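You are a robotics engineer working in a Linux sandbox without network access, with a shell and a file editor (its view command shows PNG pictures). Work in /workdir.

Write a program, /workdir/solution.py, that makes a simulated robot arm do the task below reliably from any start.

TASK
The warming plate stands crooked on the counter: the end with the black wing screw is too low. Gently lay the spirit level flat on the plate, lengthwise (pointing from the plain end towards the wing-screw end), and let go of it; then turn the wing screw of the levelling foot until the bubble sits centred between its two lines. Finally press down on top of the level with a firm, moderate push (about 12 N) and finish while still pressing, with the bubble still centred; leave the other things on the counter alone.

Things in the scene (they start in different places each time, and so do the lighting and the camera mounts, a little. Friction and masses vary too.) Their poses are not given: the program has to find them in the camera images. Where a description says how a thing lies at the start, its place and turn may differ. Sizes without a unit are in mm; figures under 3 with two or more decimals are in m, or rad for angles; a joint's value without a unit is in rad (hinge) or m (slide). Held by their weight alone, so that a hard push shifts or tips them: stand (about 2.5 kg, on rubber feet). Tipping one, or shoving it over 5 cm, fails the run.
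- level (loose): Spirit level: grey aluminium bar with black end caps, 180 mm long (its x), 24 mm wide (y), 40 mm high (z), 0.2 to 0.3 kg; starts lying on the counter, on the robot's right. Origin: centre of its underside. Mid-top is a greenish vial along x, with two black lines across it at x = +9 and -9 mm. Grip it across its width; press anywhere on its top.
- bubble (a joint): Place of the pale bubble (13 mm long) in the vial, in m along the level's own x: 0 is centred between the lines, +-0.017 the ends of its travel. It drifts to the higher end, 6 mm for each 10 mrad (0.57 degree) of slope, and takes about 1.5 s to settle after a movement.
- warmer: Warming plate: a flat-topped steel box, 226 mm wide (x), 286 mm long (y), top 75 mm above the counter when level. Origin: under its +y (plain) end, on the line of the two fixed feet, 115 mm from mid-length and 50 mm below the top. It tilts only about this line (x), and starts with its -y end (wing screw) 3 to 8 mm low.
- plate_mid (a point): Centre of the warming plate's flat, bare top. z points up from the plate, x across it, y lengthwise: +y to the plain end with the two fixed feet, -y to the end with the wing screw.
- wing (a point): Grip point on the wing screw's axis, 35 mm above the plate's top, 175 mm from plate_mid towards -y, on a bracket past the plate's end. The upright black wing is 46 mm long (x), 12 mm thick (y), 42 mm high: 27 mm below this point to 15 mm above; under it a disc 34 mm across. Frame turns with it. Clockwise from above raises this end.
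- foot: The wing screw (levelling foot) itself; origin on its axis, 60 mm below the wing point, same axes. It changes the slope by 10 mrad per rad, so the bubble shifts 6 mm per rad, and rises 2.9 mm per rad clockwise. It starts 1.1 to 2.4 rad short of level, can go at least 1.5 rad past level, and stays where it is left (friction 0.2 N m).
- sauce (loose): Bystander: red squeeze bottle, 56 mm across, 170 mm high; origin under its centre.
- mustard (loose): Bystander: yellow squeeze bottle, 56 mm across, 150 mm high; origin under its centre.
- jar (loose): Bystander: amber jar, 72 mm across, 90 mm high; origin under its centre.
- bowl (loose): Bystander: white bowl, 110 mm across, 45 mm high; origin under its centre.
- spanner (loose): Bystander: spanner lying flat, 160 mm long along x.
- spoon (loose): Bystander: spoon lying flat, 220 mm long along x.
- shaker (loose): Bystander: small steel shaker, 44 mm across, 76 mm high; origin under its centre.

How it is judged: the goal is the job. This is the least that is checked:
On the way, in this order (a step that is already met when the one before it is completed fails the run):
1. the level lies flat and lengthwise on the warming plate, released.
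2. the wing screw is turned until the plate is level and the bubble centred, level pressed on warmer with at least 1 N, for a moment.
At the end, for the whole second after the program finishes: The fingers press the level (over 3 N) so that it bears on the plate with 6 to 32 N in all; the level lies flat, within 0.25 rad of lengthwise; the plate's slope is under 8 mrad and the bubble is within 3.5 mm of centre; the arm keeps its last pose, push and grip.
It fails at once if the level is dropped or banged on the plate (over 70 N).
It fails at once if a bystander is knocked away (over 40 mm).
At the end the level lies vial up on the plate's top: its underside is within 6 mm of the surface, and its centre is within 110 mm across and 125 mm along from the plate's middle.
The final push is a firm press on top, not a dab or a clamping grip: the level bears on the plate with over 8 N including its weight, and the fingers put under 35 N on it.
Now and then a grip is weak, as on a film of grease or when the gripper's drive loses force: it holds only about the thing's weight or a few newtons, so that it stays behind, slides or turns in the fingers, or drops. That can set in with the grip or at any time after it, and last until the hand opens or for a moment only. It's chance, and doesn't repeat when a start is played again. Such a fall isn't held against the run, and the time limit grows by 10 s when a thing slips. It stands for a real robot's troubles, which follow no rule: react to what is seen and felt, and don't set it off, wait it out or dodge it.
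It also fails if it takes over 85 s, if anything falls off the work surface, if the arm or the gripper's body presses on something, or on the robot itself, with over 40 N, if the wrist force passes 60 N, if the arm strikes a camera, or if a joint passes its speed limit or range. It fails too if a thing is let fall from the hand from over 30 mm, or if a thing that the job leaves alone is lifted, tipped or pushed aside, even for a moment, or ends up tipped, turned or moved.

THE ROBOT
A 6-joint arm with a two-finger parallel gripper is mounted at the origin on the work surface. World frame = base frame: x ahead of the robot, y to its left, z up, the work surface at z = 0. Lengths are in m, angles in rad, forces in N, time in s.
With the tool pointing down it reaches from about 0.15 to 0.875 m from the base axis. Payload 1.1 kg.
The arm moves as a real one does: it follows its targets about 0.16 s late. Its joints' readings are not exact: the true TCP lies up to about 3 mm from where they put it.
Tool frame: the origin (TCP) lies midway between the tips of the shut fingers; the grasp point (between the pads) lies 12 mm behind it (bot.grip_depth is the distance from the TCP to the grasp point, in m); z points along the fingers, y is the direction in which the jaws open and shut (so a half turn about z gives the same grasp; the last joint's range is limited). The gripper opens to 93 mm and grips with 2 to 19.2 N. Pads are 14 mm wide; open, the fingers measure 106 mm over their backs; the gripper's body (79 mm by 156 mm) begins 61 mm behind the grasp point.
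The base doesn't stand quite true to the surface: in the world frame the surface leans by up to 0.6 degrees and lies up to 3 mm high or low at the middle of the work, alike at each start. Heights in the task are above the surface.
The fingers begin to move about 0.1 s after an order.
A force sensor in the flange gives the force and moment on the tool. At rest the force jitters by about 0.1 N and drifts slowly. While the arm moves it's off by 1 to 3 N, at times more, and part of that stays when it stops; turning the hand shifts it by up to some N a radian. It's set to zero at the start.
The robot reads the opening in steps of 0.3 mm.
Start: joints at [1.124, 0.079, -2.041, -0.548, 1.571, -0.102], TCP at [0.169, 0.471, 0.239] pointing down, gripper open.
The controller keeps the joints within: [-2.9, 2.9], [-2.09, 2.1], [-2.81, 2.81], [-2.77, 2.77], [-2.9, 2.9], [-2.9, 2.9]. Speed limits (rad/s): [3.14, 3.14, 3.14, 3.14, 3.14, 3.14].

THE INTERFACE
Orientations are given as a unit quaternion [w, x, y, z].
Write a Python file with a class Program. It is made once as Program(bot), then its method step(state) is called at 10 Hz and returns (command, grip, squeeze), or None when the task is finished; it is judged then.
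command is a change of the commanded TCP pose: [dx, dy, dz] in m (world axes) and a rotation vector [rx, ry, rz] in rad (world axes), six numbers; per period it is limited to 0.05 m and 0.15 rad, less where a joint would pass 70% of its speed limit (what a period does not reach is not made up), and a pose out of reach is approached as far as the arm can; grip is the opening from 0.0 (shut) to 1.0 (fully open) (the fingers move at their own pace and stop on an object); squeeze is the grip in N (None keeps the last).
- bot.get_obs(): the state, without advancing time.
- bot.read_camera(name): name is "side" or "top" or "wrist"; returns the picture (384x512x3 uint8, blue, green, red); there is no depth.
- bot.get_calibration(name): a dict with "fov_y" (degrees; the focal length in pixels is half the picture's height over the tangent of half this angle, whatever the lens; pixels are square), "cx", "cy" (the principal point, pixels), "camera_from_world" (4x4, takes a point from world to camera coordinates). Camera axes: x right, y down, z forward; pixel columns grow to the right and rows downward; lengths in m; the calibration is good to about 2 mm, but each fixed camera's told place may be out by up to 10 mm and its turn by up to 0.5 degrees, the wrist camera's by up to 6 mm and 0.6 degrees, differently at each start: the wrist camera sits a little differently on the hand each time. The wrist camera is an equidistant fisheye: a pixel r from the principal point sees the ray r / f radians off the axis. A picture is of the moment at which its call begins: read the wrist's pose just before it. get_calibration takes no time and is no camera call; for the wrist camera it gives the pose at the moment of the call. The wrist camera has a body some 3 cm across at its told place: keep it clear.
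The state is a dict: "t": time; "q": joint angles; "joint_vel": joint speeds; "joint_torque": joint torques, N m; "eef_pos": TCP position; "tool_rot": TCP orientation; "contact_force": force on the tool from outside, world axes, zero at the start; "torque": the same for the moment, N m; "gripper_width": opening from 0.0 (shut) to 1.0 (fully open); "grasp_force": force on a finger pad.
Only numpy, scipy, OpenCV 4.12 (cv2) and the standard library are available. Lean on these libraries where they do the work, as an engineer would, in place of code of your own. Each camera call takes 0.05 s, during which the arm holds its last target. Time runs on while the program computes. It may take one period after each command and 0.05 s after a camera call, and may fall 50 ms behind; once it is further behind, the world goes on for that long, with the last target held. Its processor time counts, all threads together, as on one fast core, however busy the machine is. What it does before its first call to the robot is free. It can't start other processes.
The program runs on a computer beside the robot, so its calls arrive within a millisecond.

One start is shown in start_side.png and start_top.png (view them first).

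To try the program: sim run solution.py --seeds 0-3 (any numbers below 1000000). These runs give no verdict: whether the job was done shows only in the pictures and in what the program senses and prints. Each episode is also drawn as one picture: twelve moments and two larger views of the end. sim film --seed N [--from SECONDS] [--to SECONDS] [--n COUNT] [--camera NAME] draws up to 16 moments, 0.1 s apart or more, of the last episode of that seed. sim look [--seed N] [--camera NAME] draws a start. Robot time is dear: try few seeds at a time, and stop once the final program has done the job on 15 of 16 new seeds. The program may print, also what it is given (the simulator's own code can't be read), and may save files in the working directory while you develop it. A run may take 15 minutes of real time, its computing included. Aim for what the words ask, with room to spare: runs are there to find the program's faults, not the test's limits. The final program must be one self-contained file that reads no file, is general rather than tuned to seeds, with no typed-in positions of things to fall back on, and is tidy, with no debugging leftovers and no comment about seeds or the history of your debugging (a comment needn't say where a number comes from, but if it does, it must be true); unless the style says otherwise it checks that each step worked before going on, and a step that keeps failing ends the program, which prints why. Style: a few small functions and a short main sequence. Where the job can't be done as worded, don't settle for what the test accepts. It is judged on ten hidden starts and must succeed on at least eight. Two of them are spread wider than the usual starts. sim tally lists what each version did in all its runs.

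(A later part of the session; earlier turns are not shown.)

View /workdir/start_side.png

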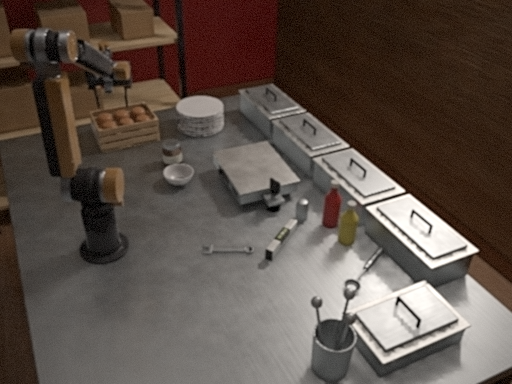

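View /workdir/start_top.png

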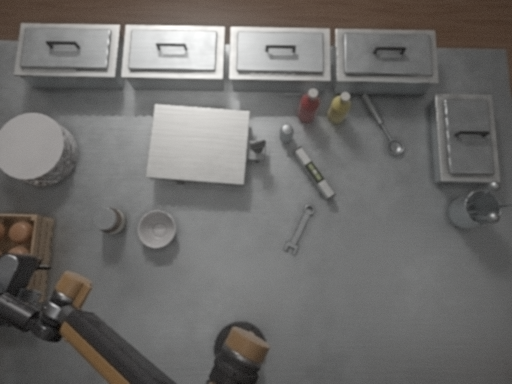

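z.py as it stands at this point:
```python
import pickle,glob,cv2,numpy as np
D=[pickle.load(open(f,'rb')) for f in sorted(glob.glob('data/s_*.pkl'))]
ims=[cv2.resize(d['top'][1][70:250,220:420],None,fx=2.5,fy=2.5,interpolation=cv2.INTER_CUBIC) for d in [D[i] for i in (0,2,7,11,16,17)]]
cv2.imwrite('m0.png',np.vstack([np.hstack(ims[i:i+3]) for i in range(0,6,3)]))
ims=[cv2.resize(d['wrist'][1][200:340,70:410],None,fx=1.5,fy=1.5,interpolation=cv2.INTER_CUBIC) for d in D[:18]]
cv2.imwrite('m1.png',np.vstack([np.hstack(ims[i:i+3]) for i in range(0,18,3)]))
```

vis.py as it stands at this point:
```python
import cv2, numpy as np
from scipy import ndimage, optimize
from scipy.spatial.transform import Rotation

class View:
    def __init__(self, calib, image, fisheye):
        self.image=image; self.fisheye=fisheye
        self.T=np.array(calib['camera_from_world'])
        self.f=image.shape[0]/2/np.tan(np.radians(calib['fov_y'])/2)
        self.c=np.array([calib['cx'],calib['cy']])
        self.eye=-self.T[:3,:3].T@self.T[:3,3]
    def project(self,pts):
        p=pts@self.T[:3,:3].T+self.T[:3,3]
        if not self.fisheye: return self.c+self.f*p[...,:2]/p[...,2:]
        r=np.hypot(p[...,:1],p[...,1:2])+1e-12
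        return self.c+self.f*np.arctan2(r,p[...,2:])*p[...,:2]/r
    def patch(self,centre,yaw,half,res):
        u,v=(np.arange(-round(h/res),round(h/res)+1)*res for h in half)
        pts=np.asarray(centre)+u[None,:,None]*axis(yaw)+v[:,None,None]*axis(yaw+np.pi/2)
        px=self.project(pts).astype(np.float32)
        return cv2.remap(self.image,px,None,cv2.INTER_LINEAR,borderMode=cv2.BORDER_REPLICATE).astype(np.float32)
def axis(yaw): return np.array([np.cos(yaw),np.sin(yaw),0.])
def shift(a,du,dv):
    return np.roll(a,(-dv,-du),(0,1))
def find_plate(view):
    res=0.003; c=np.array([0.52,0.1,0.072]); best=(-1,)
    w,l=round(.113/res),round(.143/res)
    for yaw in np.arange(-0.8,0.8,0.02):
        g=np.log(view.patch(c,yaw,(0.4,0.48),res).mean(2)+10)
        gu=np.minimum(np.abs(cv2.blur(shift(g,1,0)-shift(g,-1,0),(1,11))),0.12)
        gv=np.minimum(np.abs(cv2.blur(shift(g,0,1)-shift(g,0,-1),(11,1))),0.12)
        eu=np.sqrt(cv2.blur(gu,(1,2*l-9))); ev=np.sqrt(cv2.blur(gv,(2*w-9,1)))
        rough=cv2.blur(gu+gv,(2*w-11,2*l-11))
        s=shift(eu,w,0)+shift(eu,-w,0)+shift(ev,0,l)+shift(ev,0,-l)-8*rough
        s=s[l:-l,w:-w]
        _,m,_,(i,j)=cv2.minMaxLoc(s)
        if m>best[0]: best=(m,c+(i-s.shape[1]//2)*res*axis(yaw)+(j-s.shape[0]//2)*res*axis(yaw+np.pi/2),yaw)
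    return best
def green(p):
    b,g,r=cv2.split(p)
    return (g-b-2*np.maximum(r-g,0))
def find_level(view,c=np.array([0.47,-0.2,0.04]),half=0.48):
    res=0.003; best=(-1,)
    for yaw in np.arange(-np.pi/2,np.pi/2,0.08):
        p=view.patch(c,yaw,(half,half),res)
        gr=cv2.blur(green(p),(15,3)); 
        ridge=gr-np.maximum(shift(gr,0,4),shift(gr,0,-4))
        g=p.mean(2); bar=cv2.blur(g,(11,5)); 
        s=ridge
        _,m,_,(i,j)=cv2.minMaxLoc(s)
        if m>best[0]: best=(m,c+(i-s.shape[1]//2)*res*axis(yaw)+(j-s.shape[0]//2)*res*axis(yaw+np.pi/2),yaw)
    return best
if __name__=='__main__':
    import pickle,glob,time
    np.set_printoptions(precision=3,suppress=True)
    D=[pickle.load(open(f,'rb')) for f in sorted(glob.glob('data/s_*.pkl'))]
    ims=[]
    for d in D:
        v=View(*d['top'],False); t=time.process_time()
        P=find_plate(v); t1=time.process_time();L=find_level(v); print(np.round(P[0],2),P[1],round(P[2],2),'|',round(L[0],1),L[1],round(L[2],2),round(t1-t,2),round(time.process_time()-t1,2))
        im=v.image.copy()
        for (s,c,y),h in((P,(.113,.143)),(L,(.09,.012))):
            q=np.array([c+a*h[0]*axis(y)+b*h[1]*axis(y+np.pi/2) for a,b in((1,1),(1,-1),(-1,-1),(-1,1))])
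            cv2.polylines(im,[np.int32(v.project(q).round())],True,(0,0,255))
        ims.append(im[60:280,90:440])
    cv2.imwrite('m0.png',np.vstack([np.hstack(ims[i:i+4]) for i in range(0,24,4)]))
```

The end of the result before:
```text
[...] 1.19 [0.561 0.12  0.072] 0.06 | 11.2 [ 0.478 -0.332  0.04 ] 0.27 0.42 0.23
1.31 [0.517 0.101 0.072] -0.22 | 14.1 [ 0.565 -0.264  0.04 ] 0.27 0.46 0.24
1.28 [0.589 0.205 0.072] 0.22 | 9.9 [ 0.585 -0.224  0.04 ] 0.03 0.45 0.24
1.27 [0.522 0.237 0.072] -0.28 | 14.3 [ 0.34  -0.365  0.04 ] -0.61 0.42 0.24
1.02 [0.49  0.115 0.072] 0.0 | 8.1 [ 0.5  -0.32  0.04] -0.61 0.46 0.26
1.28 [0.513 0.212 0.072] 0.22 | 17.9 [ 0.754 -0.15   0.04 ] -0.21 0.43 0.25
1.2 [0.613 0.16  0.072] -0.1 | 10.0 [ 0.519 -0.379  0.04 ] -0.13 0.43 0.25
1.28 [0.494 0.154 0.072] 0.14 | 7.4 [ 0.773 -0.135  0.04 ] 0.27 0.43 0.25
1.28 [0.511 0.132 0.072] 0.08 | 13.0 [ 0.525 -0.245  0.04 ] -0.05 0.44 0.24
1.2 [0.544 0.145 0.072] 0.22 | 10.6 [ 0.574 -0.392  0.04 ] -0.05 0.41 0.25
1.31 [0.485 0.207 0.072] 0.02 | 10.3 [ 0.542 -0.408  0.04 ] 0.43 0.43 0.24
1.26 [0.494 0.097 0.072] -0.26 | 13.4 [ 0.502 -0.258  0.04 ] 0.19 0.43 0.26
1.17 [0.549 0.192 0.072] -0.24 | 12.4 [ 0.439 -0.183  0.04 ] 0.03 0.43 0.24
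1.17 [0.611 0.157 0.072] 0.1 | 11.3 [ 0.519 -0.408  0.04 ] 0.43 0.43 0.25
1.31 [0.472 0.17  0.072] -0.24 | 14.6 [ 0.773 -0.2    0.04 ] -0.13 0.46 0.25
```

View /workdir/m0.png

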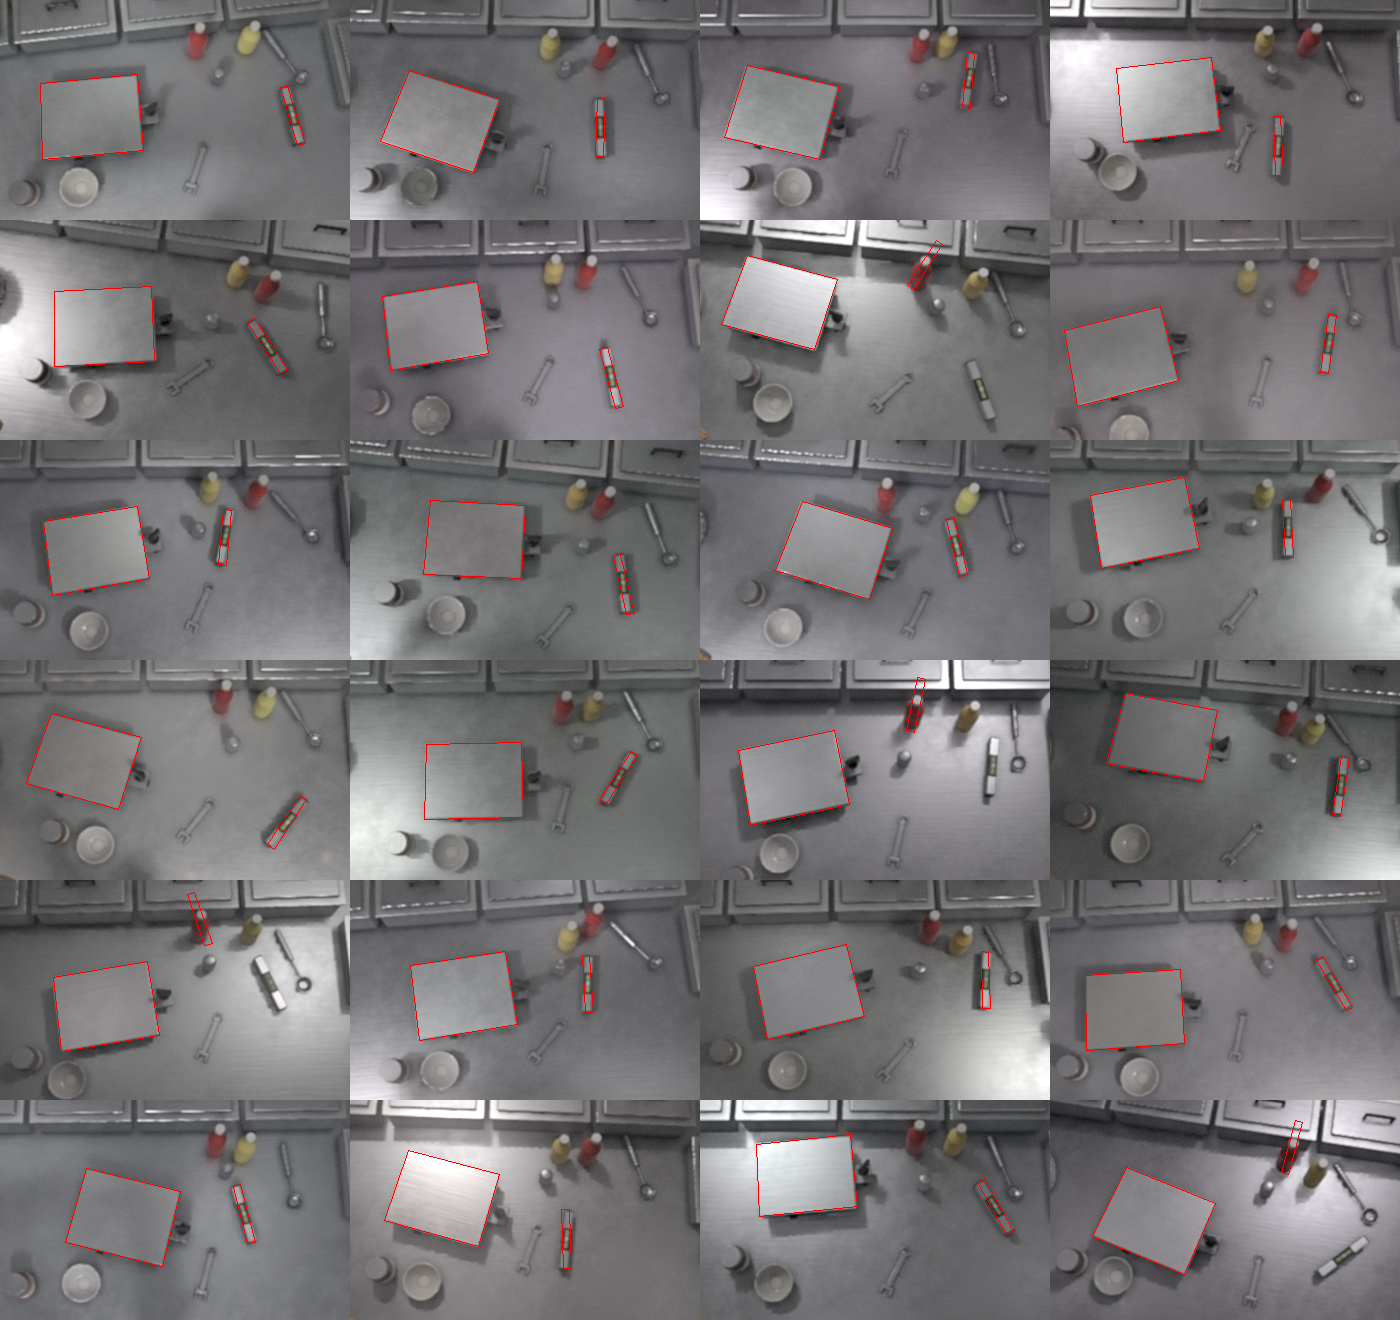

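```bash
cd /workdir; sed -i 's/return (g-b-2\*np.maximum(r-g,0))/return np.maximum(g-b-2*np.maximum(r-g,0),0)/' vis.py; sed '/^if __name__/,$d' vis.py > ex.py; cat >> ex.py <<'E'
import pickle,time
np.set_printoptions(precision=4,suppress=True)
def down(yaw): return Rotation.from_euler('xz',[np.pi,yaw])
class Program:
    def __init__(s,bot):
        s.bot=bot; s.g=s.main(); s.grip=1.; s.sq=19.; s.log=[]; s.shots={}
    def step(s,st):
        s.st=st; s.log.append(st)
        try: c=next(s.g)
        except StopIteration:
            pickle.dump((s.log,s.shots),open(f'/workdir/data/e_{time.time():.2f}.pkl','wb')); return None
        return c,s.grip,s.sq
    def to(s,p,yaw):
        r=down(yaw); c=np.r_[p-s.p,(r*s.r.inv()).as_rotvec()]; s.p=np.array(p);s.r=r;s.yaw=yaw; return c
    def move(s,p,yaw,v=0.35,wait=4):
        p=np.array(p);p0,y0=s.p,s.yaw
        n=int(np.ceil(max(np.linalg.norm(p-p0)/v*15.7,abs(yaw-y0)/1.4*15.7,4)))
        for i in range(1,n+1):
            a=(1-np.cos(np.pi*i/n))/2; yield s.to(p0+a*(p-p0),y0+a*(yaw-y0))
        for i in range(wait): yield np.zeros(6)
        r=Rotation.from_quat(s.st['tool_rot'],scalar_first=True)
        print(round(s.st['t'],2),'err',s.st['eef_pos']-s.p,(r*s.r.inv()).as_rotvec(),'F',s.st['contact_force'],'w',round(s.st['gripper_width']*93,1),s.st['grasp_force'])
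    def shot(s,n):
        s.shots[n]=(s.bot.get_obs(),s.bot.get_calibration('wrist'),s.bot.read_camera('wrist'))
    def main(s):
        s.p=s.st['eef_pos']; s.r=Rotation.from_quat(s.st['tool_rot'],scalar_first=True); m=s.r.as_matrix(); s.yaw=np.arctan2(m[1,0],m[0,0])
        v=View(s.bot.get_calibration('top'),s.bot.read_camera('top'),False)
        _,P,py=find_plate(v); _,L,ly=find_level(v); s.shots['info']=(P,py,L,ly)
        yield from s.move([.4,0.1,.24],0.5,wait=0)
        yield from s.move(L*[1,1,0]+[0,0,.15]-.04*axis(ly),ly); s.shot('l1')
        yield from s.move(L*[1,1,0]+[0,0,.07]-.02*axis(ly),ly); s.shot('l2')
        yield from s.move(L*[1,1,0]+[0,0,.012],ly,.1); s.shot('l3')
        s.grip=0
        for i in range(12):
            yield np.zeros(6); print(s.st['gripper_width']*93,s.st['grasp_force'],s.st['contact_force'])
        s.shot('l4')
        yield from s.move(s.p+[0,0,.16],ly,.2); s.shot('l5')
        yield from s.move(P*[1,1,0]+[0,0,.17],py+np.pi/2,.25); s.shot('p1')
        yield from s.move(P*[1,1,0]+[0,0,.1],s.yaw,.15); f0=s.st['contact_force']
        for i in range(40):
            yield s.to(s.p-[0,0,.001],s.yaw); f=s.st['contact_force']-f0; print(s.p[2],s.st['eef_pos'][2],f)
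            if f[2]>4: break
        s.grip=.7
        yield from s.move(s.p,s.yaw); 
        yield from s.move(s.p+[0,0,.05],s.yaw); s.shot('b1')
        yield from s.move(s.p-.05*axis(s.yaw),s.yaw); s.shot('b2')
        W=P-.175*axis(py+np.pi/2); W[2]=.15
        s.grip=1
        yield from s.move(W,s.yaw); s.shot('w1')
        yield from s.move(W,s.yaw-np.pi/2); s.shot('w2')
        yield from s.move(W,s.yaw-np.pi/2); s.shot('w3')
        yield from s.move(W-.05*axis(s.yaw),s.yaw); s.shot('w4')
E
sim run ex.py --seeds 0,16
```

```text
seed 0: ran (27.18 s, 0.83 s of it while the program computed)
  peaks (forces smoothed over 0.04 s; joint_speed as a share of its limit): {'wrist_N': 8.69, 'joint_speed': 0.43}
  printed:
    2.88 err [-0.0049  0.0067  0.0011] [ 0.0006 -0.0032  0.0116] F [ 6.685  -4.5024 -0.0052] w 93.1 0.0
    5.08 err [0.0004 0.001  0.0012] [-0.0006 -0.0029  0.0011] F [ 8.4676 -9.1047 -0.2794] w 93.1 0.0
    5.93 err [0.0003 0.0001 0.0018] [-0.0011 -0.0037 -0.0007] F [ 8.8522 -8.9271 -0.2059] w 93.1 0.0
    7.38 err [0.0003 0.0005 0.0012] [-0.0007 -0.003  -0.0001] F [ 8.7786 -9.3684  0.0537] w 93.1 0.0
    93.10386597938144 0.0 [ 8.774  -9.0585 -0.0681]
    74.69961340206184 0.0 [ 8.8465 -9.149   0.093 ]
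    46.281282216494844 0.0 [ 8.9153 -8.8953  0.0818]
    24.358569587628867 18.461097374965902 [  6.7866 -10.4742   0.3458]
    24.358569587628867 18.43733834393788 [ 9.0609 -9.4848 -0.1305]
    24.358569587628867 18.436692795949057 [ 8.7042 -9.7366 -0.0776]
    24.358569587628867 18.436630771611817 [ 9.0678 -9.6114 -0.3723]
    24.358569587628867 18.436555297812447 [ 9.0587 -9.4967  0.0689]
    24.358569587628867 18.436520586255938 [ 8.9941 -9.823  -0.1797]
    24.358569587628867 18.436554990475997 [ 8.8166 -9.6705 -0.0024]
    24.358569587628867 18.436271114624105 [ 8.8363 -9.4108  0.0556]
    24.358569587628867 18.436516569927335 [ 8.9431 -9.5552 -0.2707]
    10.38 err [0.0001 0.0009 0.0003] [ 0.0003 -0.0015  0.0002] F [ 8.6747 -9.1989 -3.1211] w 24.4 18.427451126044616
    13.83 err [0.0003 0.0004 0.001 ] [ 0.0025 -0.001  -0.0004] F [-0.7359 -0.2245 -3.1918] w 24.4 18.42751827731263
    15.08 err [0.0005 0.0006 0.0014] [ 0.0026 -0.0019 -0.    ] F [-0.7882  0.4078 -2.7516] w 24.4 18.426736144465394
    0.099 0.10134378673884165 [ 0.0399 -0.0644  0.1034]
    0.098 0.10063831544161907 [ 0.3775 -0.2203 -0.0178]
    0.097 0.09951262652449075 [-0.0576 -0.6878 -0.2844]
    0.096 0.09845865109141297 [-0.409  -0.2201  0.0436]
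    0.095 0.09743241607303149 [ 0.2711 -0.6827 -0.2598]
    0.094 0.09645409786377517 [ 1.0239 -0.1308 -0.3159]
    0.093 0.09545006248325946 [ 0.7565  0.1172 -0.3066]
    0.092 0.09444957159499417 [ 0.3555  0.0043 -0.2813]
    0.091 0.09344503377676237 [ 0.2817  0.4184 -0.2348]
    0.09 0.0924494531122319 [ 0.3765 -0.1576 -0.2122]
    0.089 0.09144910903499297 [ 0.0805 -0.2291 -0.1106]
    0.088 0.09046221170550735 [-0.144  -0.0645 -0.1696]
    0.087 0.08947020120147493 [-0.398  -0.3089  0.1339]
    0.086 0.08844064202009586 [ 0.4643 -0.2103 -0.2824]
    0.08499999999999999 0.08745568715902974 [ 0.2546 -0.0425 -0.1533]
    0.08399999999999999 0.0864670732279802 [-0.219   0.1577 -0.3631]
    0.08299999999999999 0.08553233178320017 [-0.0865 -0.195   0.1637]
    0.08199999999999999 0.08481863284620605 [-0.3659 -0.9765  3.6738]
    0.08099999999999999 0.08477927198236568 [-0.9107 -0.9741  8.217 ]
    17.78 err [0.0003 0.0006 0.0009] [ 0.0023 -0.001  -0.    ] F [-0.8755 -0.2195 -0.3602] w 65.2 0.0
    18.58 err [-0.0003  0.0004 -0.0002] [ 0.0017  0.001  -0.    ] F [-0.5315 -0.0605  0.1244] w 65.2 0.0
    19.43 err [0.0004 0.0007 0.001 ] [ 0.0024 -0.0011  0.0001] F [-0.7784  0.6364 -0.1566] w 65.2 0.0
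    20.48 err [0.0003 0.001  0.0008] [ 0.0024 -0.001   0.0008] F [-0.265   0.1185 -0.2349] w 93.1 0.0
    22.73 err [0.0002 0.0003 0.0009] [-0.0009 -0.0021 -0.0004] F [  8.6158 -11.559   -0.0944] w 93.1 0.0
    24.98 err [0.0002 0.0006 0.001 ] [-0.0025  0.0007  0.0002] F [ -3.8996 -20.9702   0.1679] w 93.1 0.0
    25.83 err [0.0002 0.0003 0.0011] [-0.0026  0.0007 -0.0004] F [ -3.5464 -21.5014   0.6021] w 93.1 0.0
seed 16: ran (28.2 s, 0.85 s of it while the program computed)
  peaks (forces smoothed over 0.04 s; joint_speed as a share of its limit): {'wrist_N': 6.33, 'joint_speed': 0.43}
  printed:
    2.9 err [-0.0048  0.0067  0.0011] [ 0.0006 -0.0032  0.0117] F [-2.7924  1.8018 -0.5187] w 93.1 0.0
    5.5 err [0.0004 0.0009 0.0012] [-0.0009 -0.0029  0.0006] F [-5.2738  3.8979  0.1059] w 93.1 0.0
    6.35 err [0.0003 0.0001 0.0018] [-0.0012 -0.0034 -0.0006] F [-6.1739  3.892   0.1529] w 93.1 0.0
    7.8 err [0.0004 0.0005 0.0013] [-0.0009 -0.003  -0.    ] F [-5.8268  3.6117  0.179 ] w 93.1 0.0
    93.10386597938144 0.0 [-5.4682  3.6307  0.4403]
    74.69961340206184 0.0 [-5.3517  3.6901  0.1403]
    46.281282216494844 0.044384188950069944 [-5.7399  3.6375  0.2475]
    24.087918814432985 18.52428674697876 [-7.2431  2.5701  0.7695]
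    24.087918814432985 18.537042438983917 [-5.496   3.9179 -0.0189]
    24.087918814432985 18.53783369064331 [-5.2425  3.8868 -0.1456]
    24.087918814432985 18.537621796131134 [-5.4984  4.024   0.0885]
    24.087918814432985 18.53742152452469 [-5.397   3.9153  0.1074]
    24.087918814432985 18.537711203098297 [-5.4133  3.9576 -0.0606]
    24.087918814432985 18.53750467300415 [-5.4285  4.2362  0.0461]
    24.087918814432985 18.53775680065155 [-5.2922  4.102   0.0825]
    24.087918814432985 18.53717476129532 [-5.4381  3.7794  0.1746]
    10.8 err [0.0002 0.0009 0.0003] [ 0.0002 -0.0016  0.0004] F [-5.5331  3.9055 -3.1232] w 24.1 18.532124161720276
    14.75 err [0.0003 0.0004 0.001 ] [ 0.0026 -0.0006 -0.0003] F [ 0.9512  0.1193 -3.063 ] w 24.1 18.53308081626892
    16.0 err [0.0006 0.0006 0.0015] [ 0.0028 -0.0015  0.    ] F [ 1.1309 -0.3067 -2.626 ] w 24.1 18.5319721698761
    0.099 0.10138691255472966 [-0.1593  0.2867  0.3956]
    0.098 0.10062237857113907 [-0.1578  0.6819  0.302 ]
    0.097 0.09950887991940167 [ 0.0452  0.5157 -0.4225]
    0.096 0.09847206339011531 [ 0.1344  0.7633 -0.1365]
    0.095 0.09745274596052579 [ 0.1524  0.8456 -0.3539]
    0.094 0.0964817515662087 [-0.1039  0.3068 -0.1595]
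    0.093 0.09546171246467897 [ 0.0301  0.3354 -0.0074]
    0.092 0.09445905068146945 [-0.1634  0.174   0.219 ]
    0.091 0.09348453007505816 [-0.2405 -0.2556  0.4019]
    0.09 0.0924753564920523 [-0.1358  0.1941 -0.2146]
    0.089 0.09147686031967883 [ 0.3299  0.4773 -0.1811]
    0.088 0.0904848383859733 [-0.1211  0.3633  0.0594]
    0.087 0.08946527241684012 [-0.1877  0.4013  0.0147]
    0.086 0.08848467317563014 [-0.2809  0.8867  0.1862]
    0.08499999999999999 0.08744831751441734 [0.468  0.4532 0.4157]
    0.08399999999999999 0.08646456121051761 [-0.1641  0.7988 -0.1521]
    0.08299999999999999 0.08558507016284626 [0.2278 0.4172 0.2078]
    0.08199999999999999 0.08485007220536034 [-0.0262  0.1192  1.3001]
    0.08099999999999999 0.08407333696057531 [-0.2827 -0.0703  1.7602]
    0.07999999999999999 0.08387317988646717 [-1.3831 -0.3309  5.9322]
    18.8 err [0.0002 0.0006 0.0008] [ 0.0023 -0.0004  0.0001] F [ 1.1618 -0.2804  0.1637] w 65.2 0.0
    19.6 err [-0.0001  0.0005  0.    ] [0.0021 0.0011 0.0001] F [ 1.3455  0.0037 -0.0563] w 65.2 0.0
    20.45 err [0.0003 0.0007 0.001 ] [ 0.0026 -0.0006  0.0001] F [ 1.1034 -0.0419  0.2503] w 65.2 0.0
    21.5 err [0.0003 0.0012 0.0008] [ 0.0025 -0.0005  0.0009] F [0.9217 0.2142 0.1169] w 93.1 0.0
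    23.75 err [0.0002 0.0002 0.0009] [-0.0003 -0.0023 -0.0004] F [-5.0417  3.6204  0.0968] w 93.1 0.0
    26.0 err [0.0002 0.0005 0.0011] [-0.0026  0.0002 -0.    ] F [-1.6081 10.4232 -0.097 ] w 93.1 0.0
    26.85 err [0.0003 0.0005 0.001 ] [-0.0027  0.0005  0.    ] F [-1.5687 10.4034  0.251 ] w 93.1 0.0
seed 0 drawn, picture: /workdir/pics/film_26_0.png
seed 16 drawn, picture: /workdir/pics/film_26_16.png
2 run
```

```bash
cd /workdir; cat > z.py <<'E'
import pickle,glob,cv2,numpy as np
for k,f in enumerate(sorted(glob.glob('data/e_*.pkl'))):
    log,S=pickle.load(open(f,'rb'))
    ims=[v[2] for n,v in S.items() if n!='info']
    cv2.imwrite(f'm{k}.png',np.vstack([np.hstack(ims[i:i+3]) for i in range(0,12,3)]))
E
python3 z.py
```

View /workdir/m0.png

View /workdir/m1.png

View /workdir/pics/film_26_0.png

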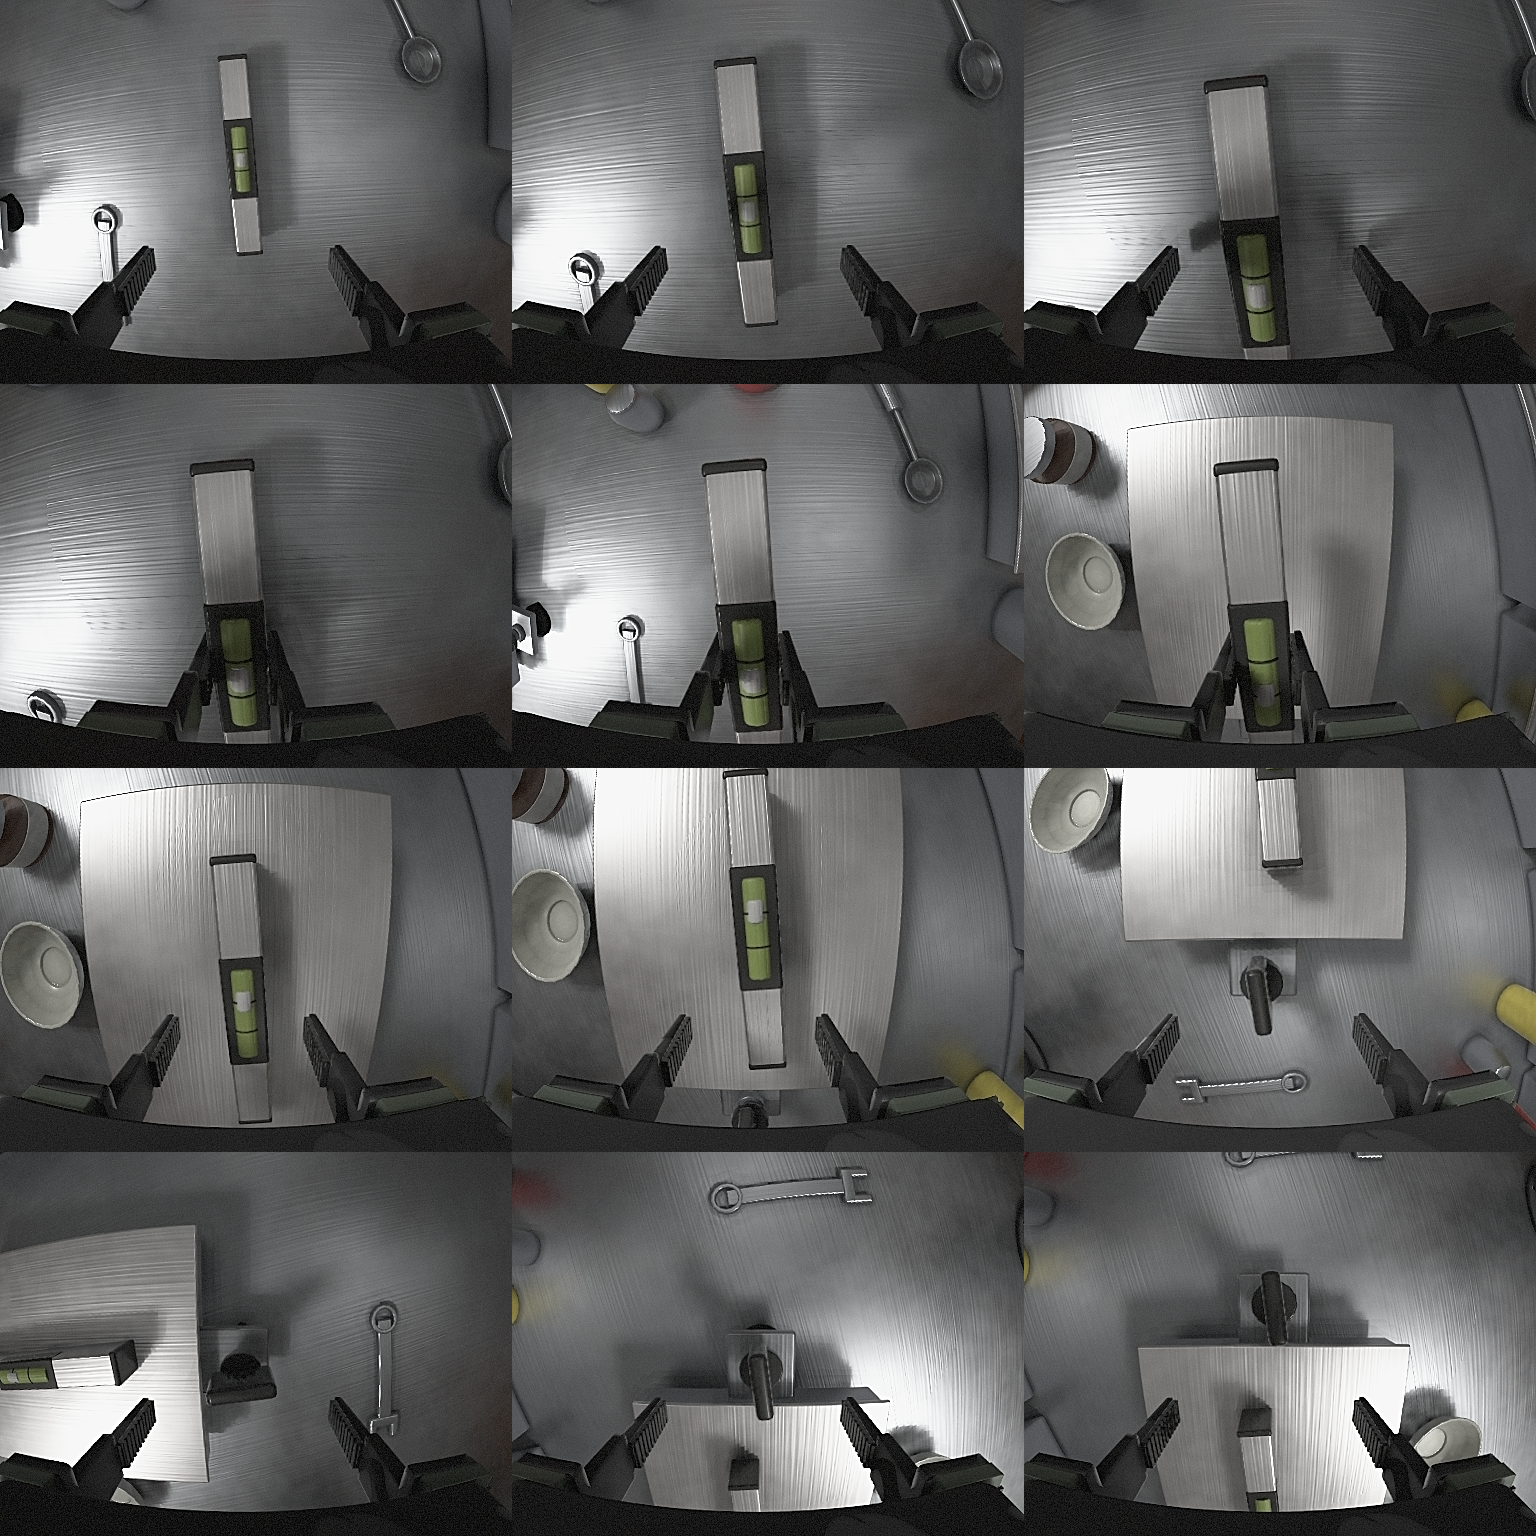

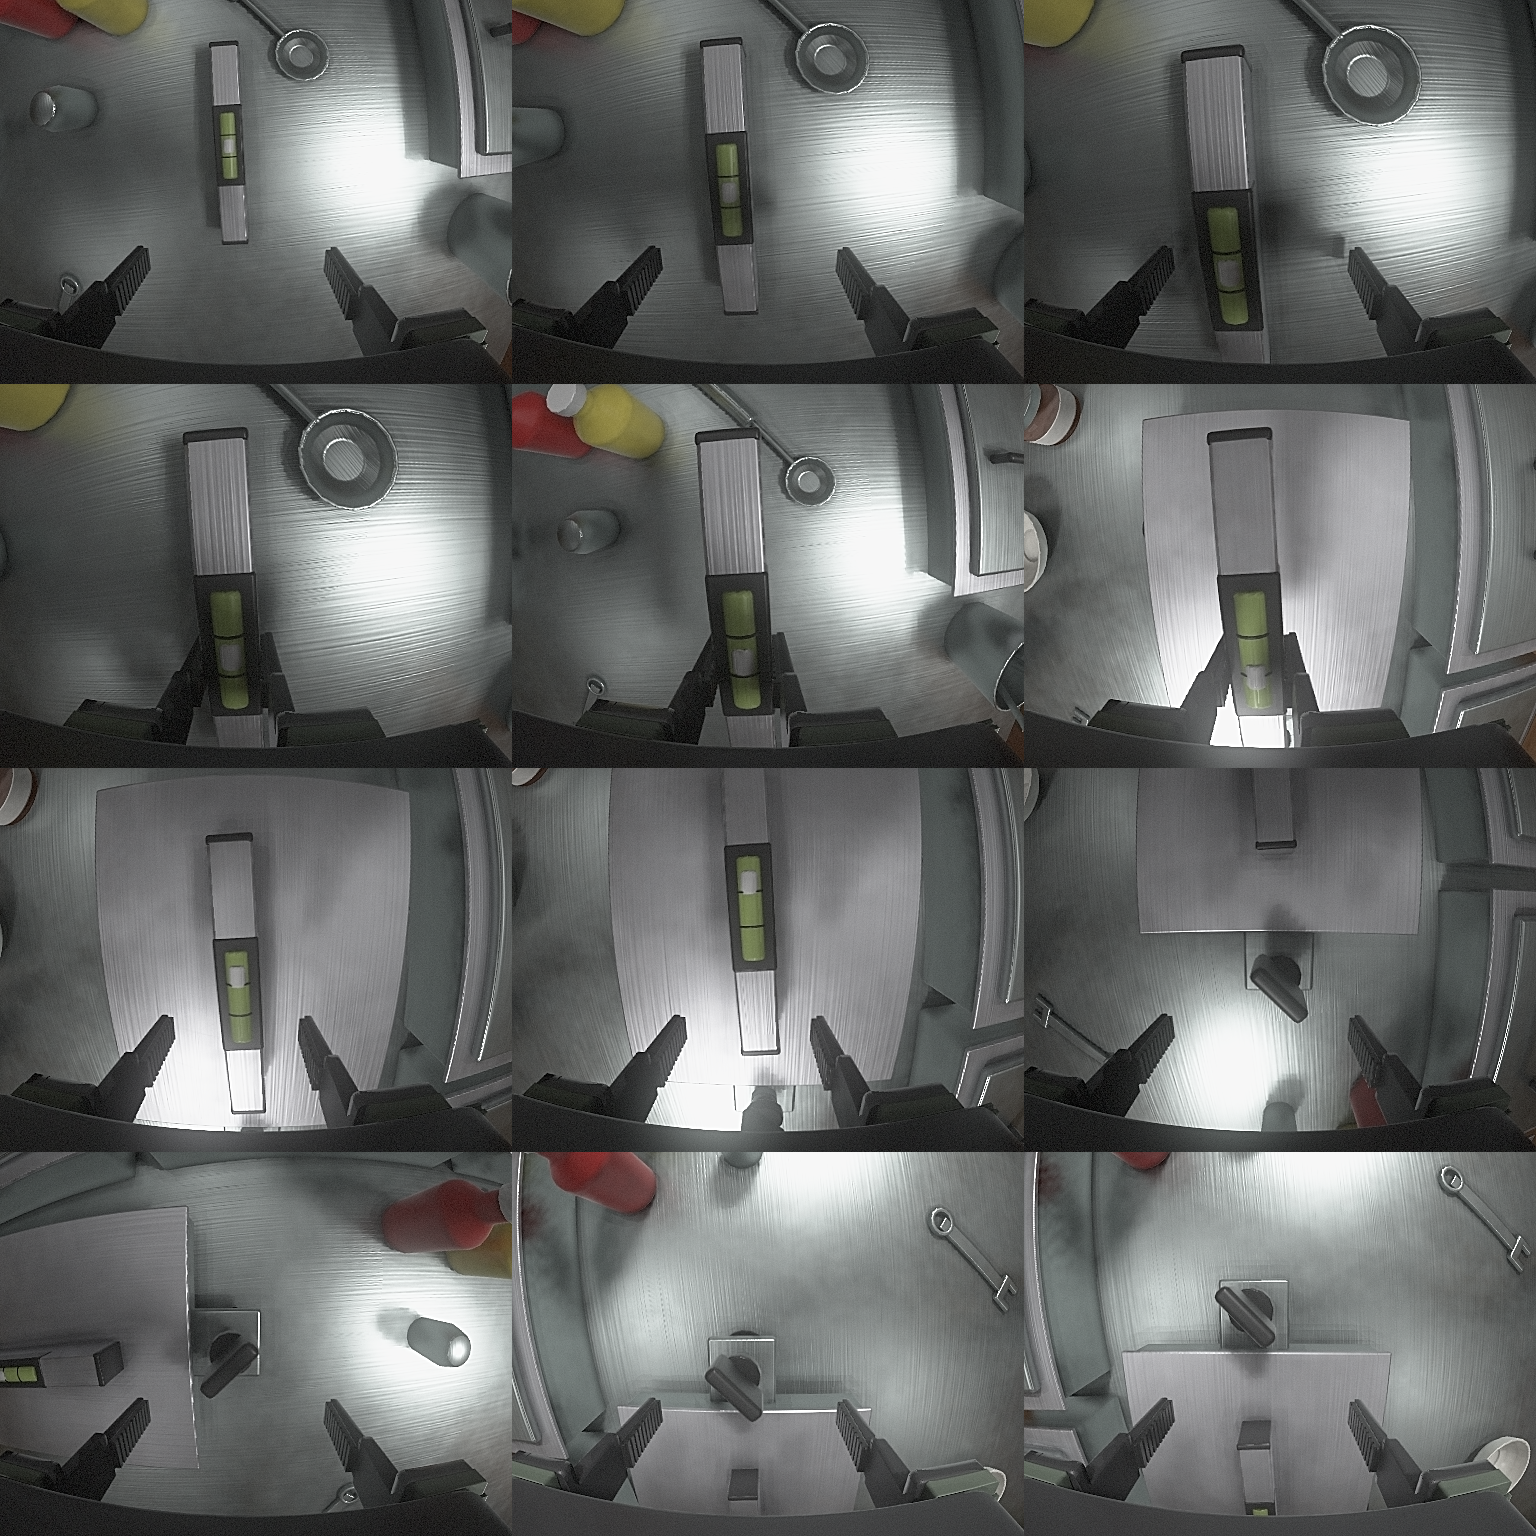

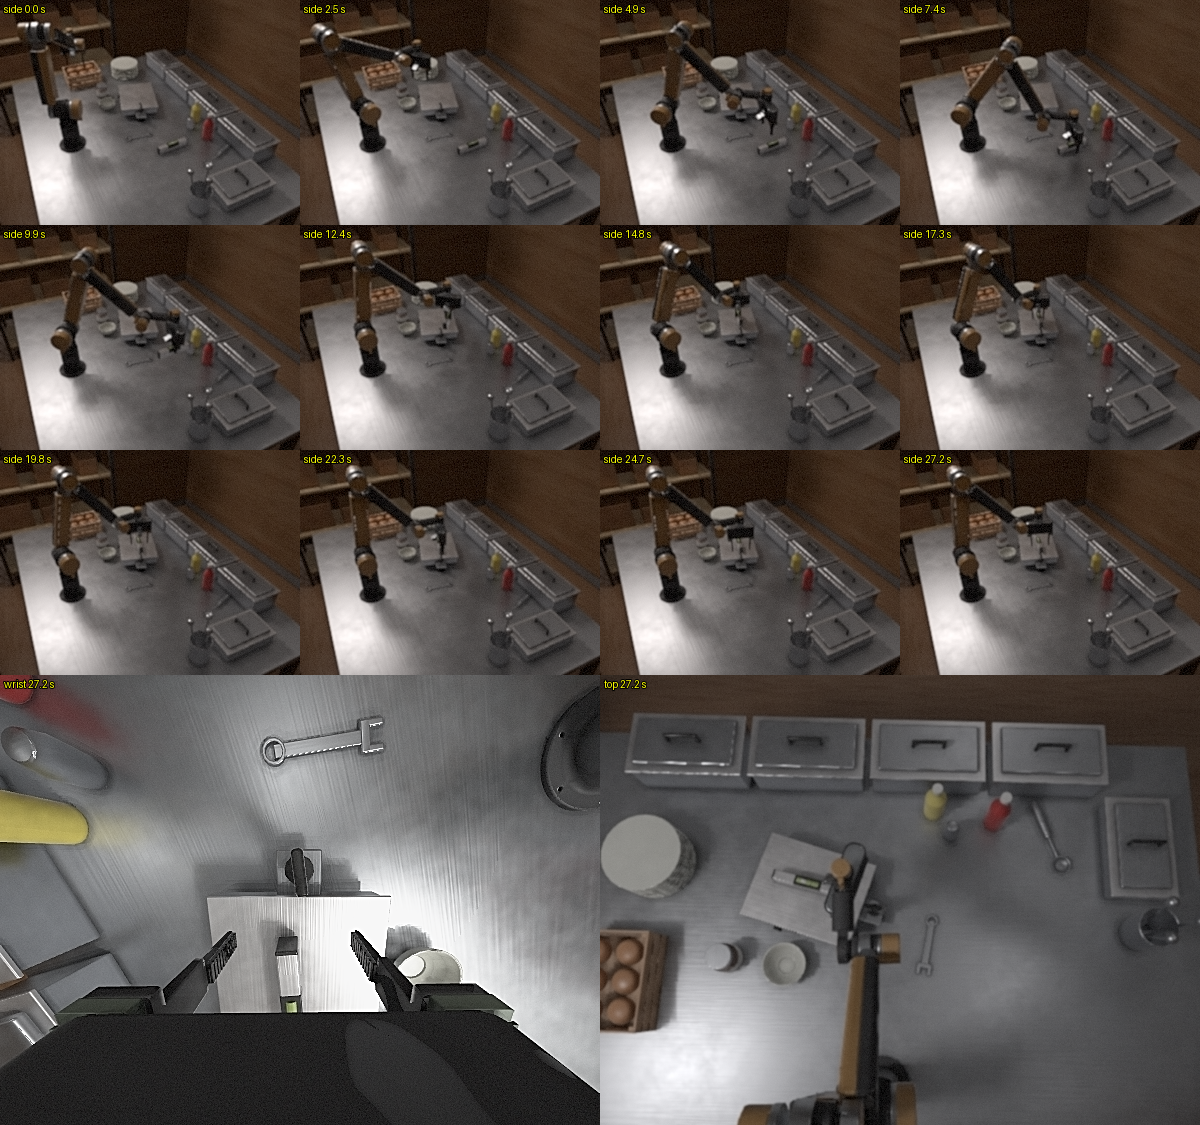

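```bash
cd /workdir; cat > z.py <<'E'
import pickle,glob,cv2,numpy as np
from vis import *
rows=[];r2=[]
for k,f in enumerate(sorted(glob.glob('data/e_*.pkl'))):
    log,S=pickle.load(open(f,'rb'))
    P,py,L,ly=S['info']; W=P-.175*axis(py+np.pi/2); W[2]=.12
    rows.append(np.hstack([View(*S[n][1:],True).patch(W,py,(.05,.05),.00025) for n in('w1','w2','w3','w4')]))
    P[2]=.113
    r2.append(np.hstack([View(*S[n][1:],True).patch(P,py+np.pi/2,(.1,.025),.00025) for n in('b1','b2')]))
    r2.append(np.hstack([View(*S[n][1:],True).patch(L,ly,(.1,.025),.00025) for n in('l1','l2')]))
cv2.imwrite('m0.png',np.vstack(rows)*1.4);cv2.imwrite('m1.png',np.vstack(r2)*1.2)
E
python3 z.py
```

View /workdir/m0.png

View /workdir/m1.png

```text
[ WARN:0@0.397] global loadsave.cpp:1063 imwrite_ Unsupported depth image for selected encoder is fallbacked to CV_8U.
```

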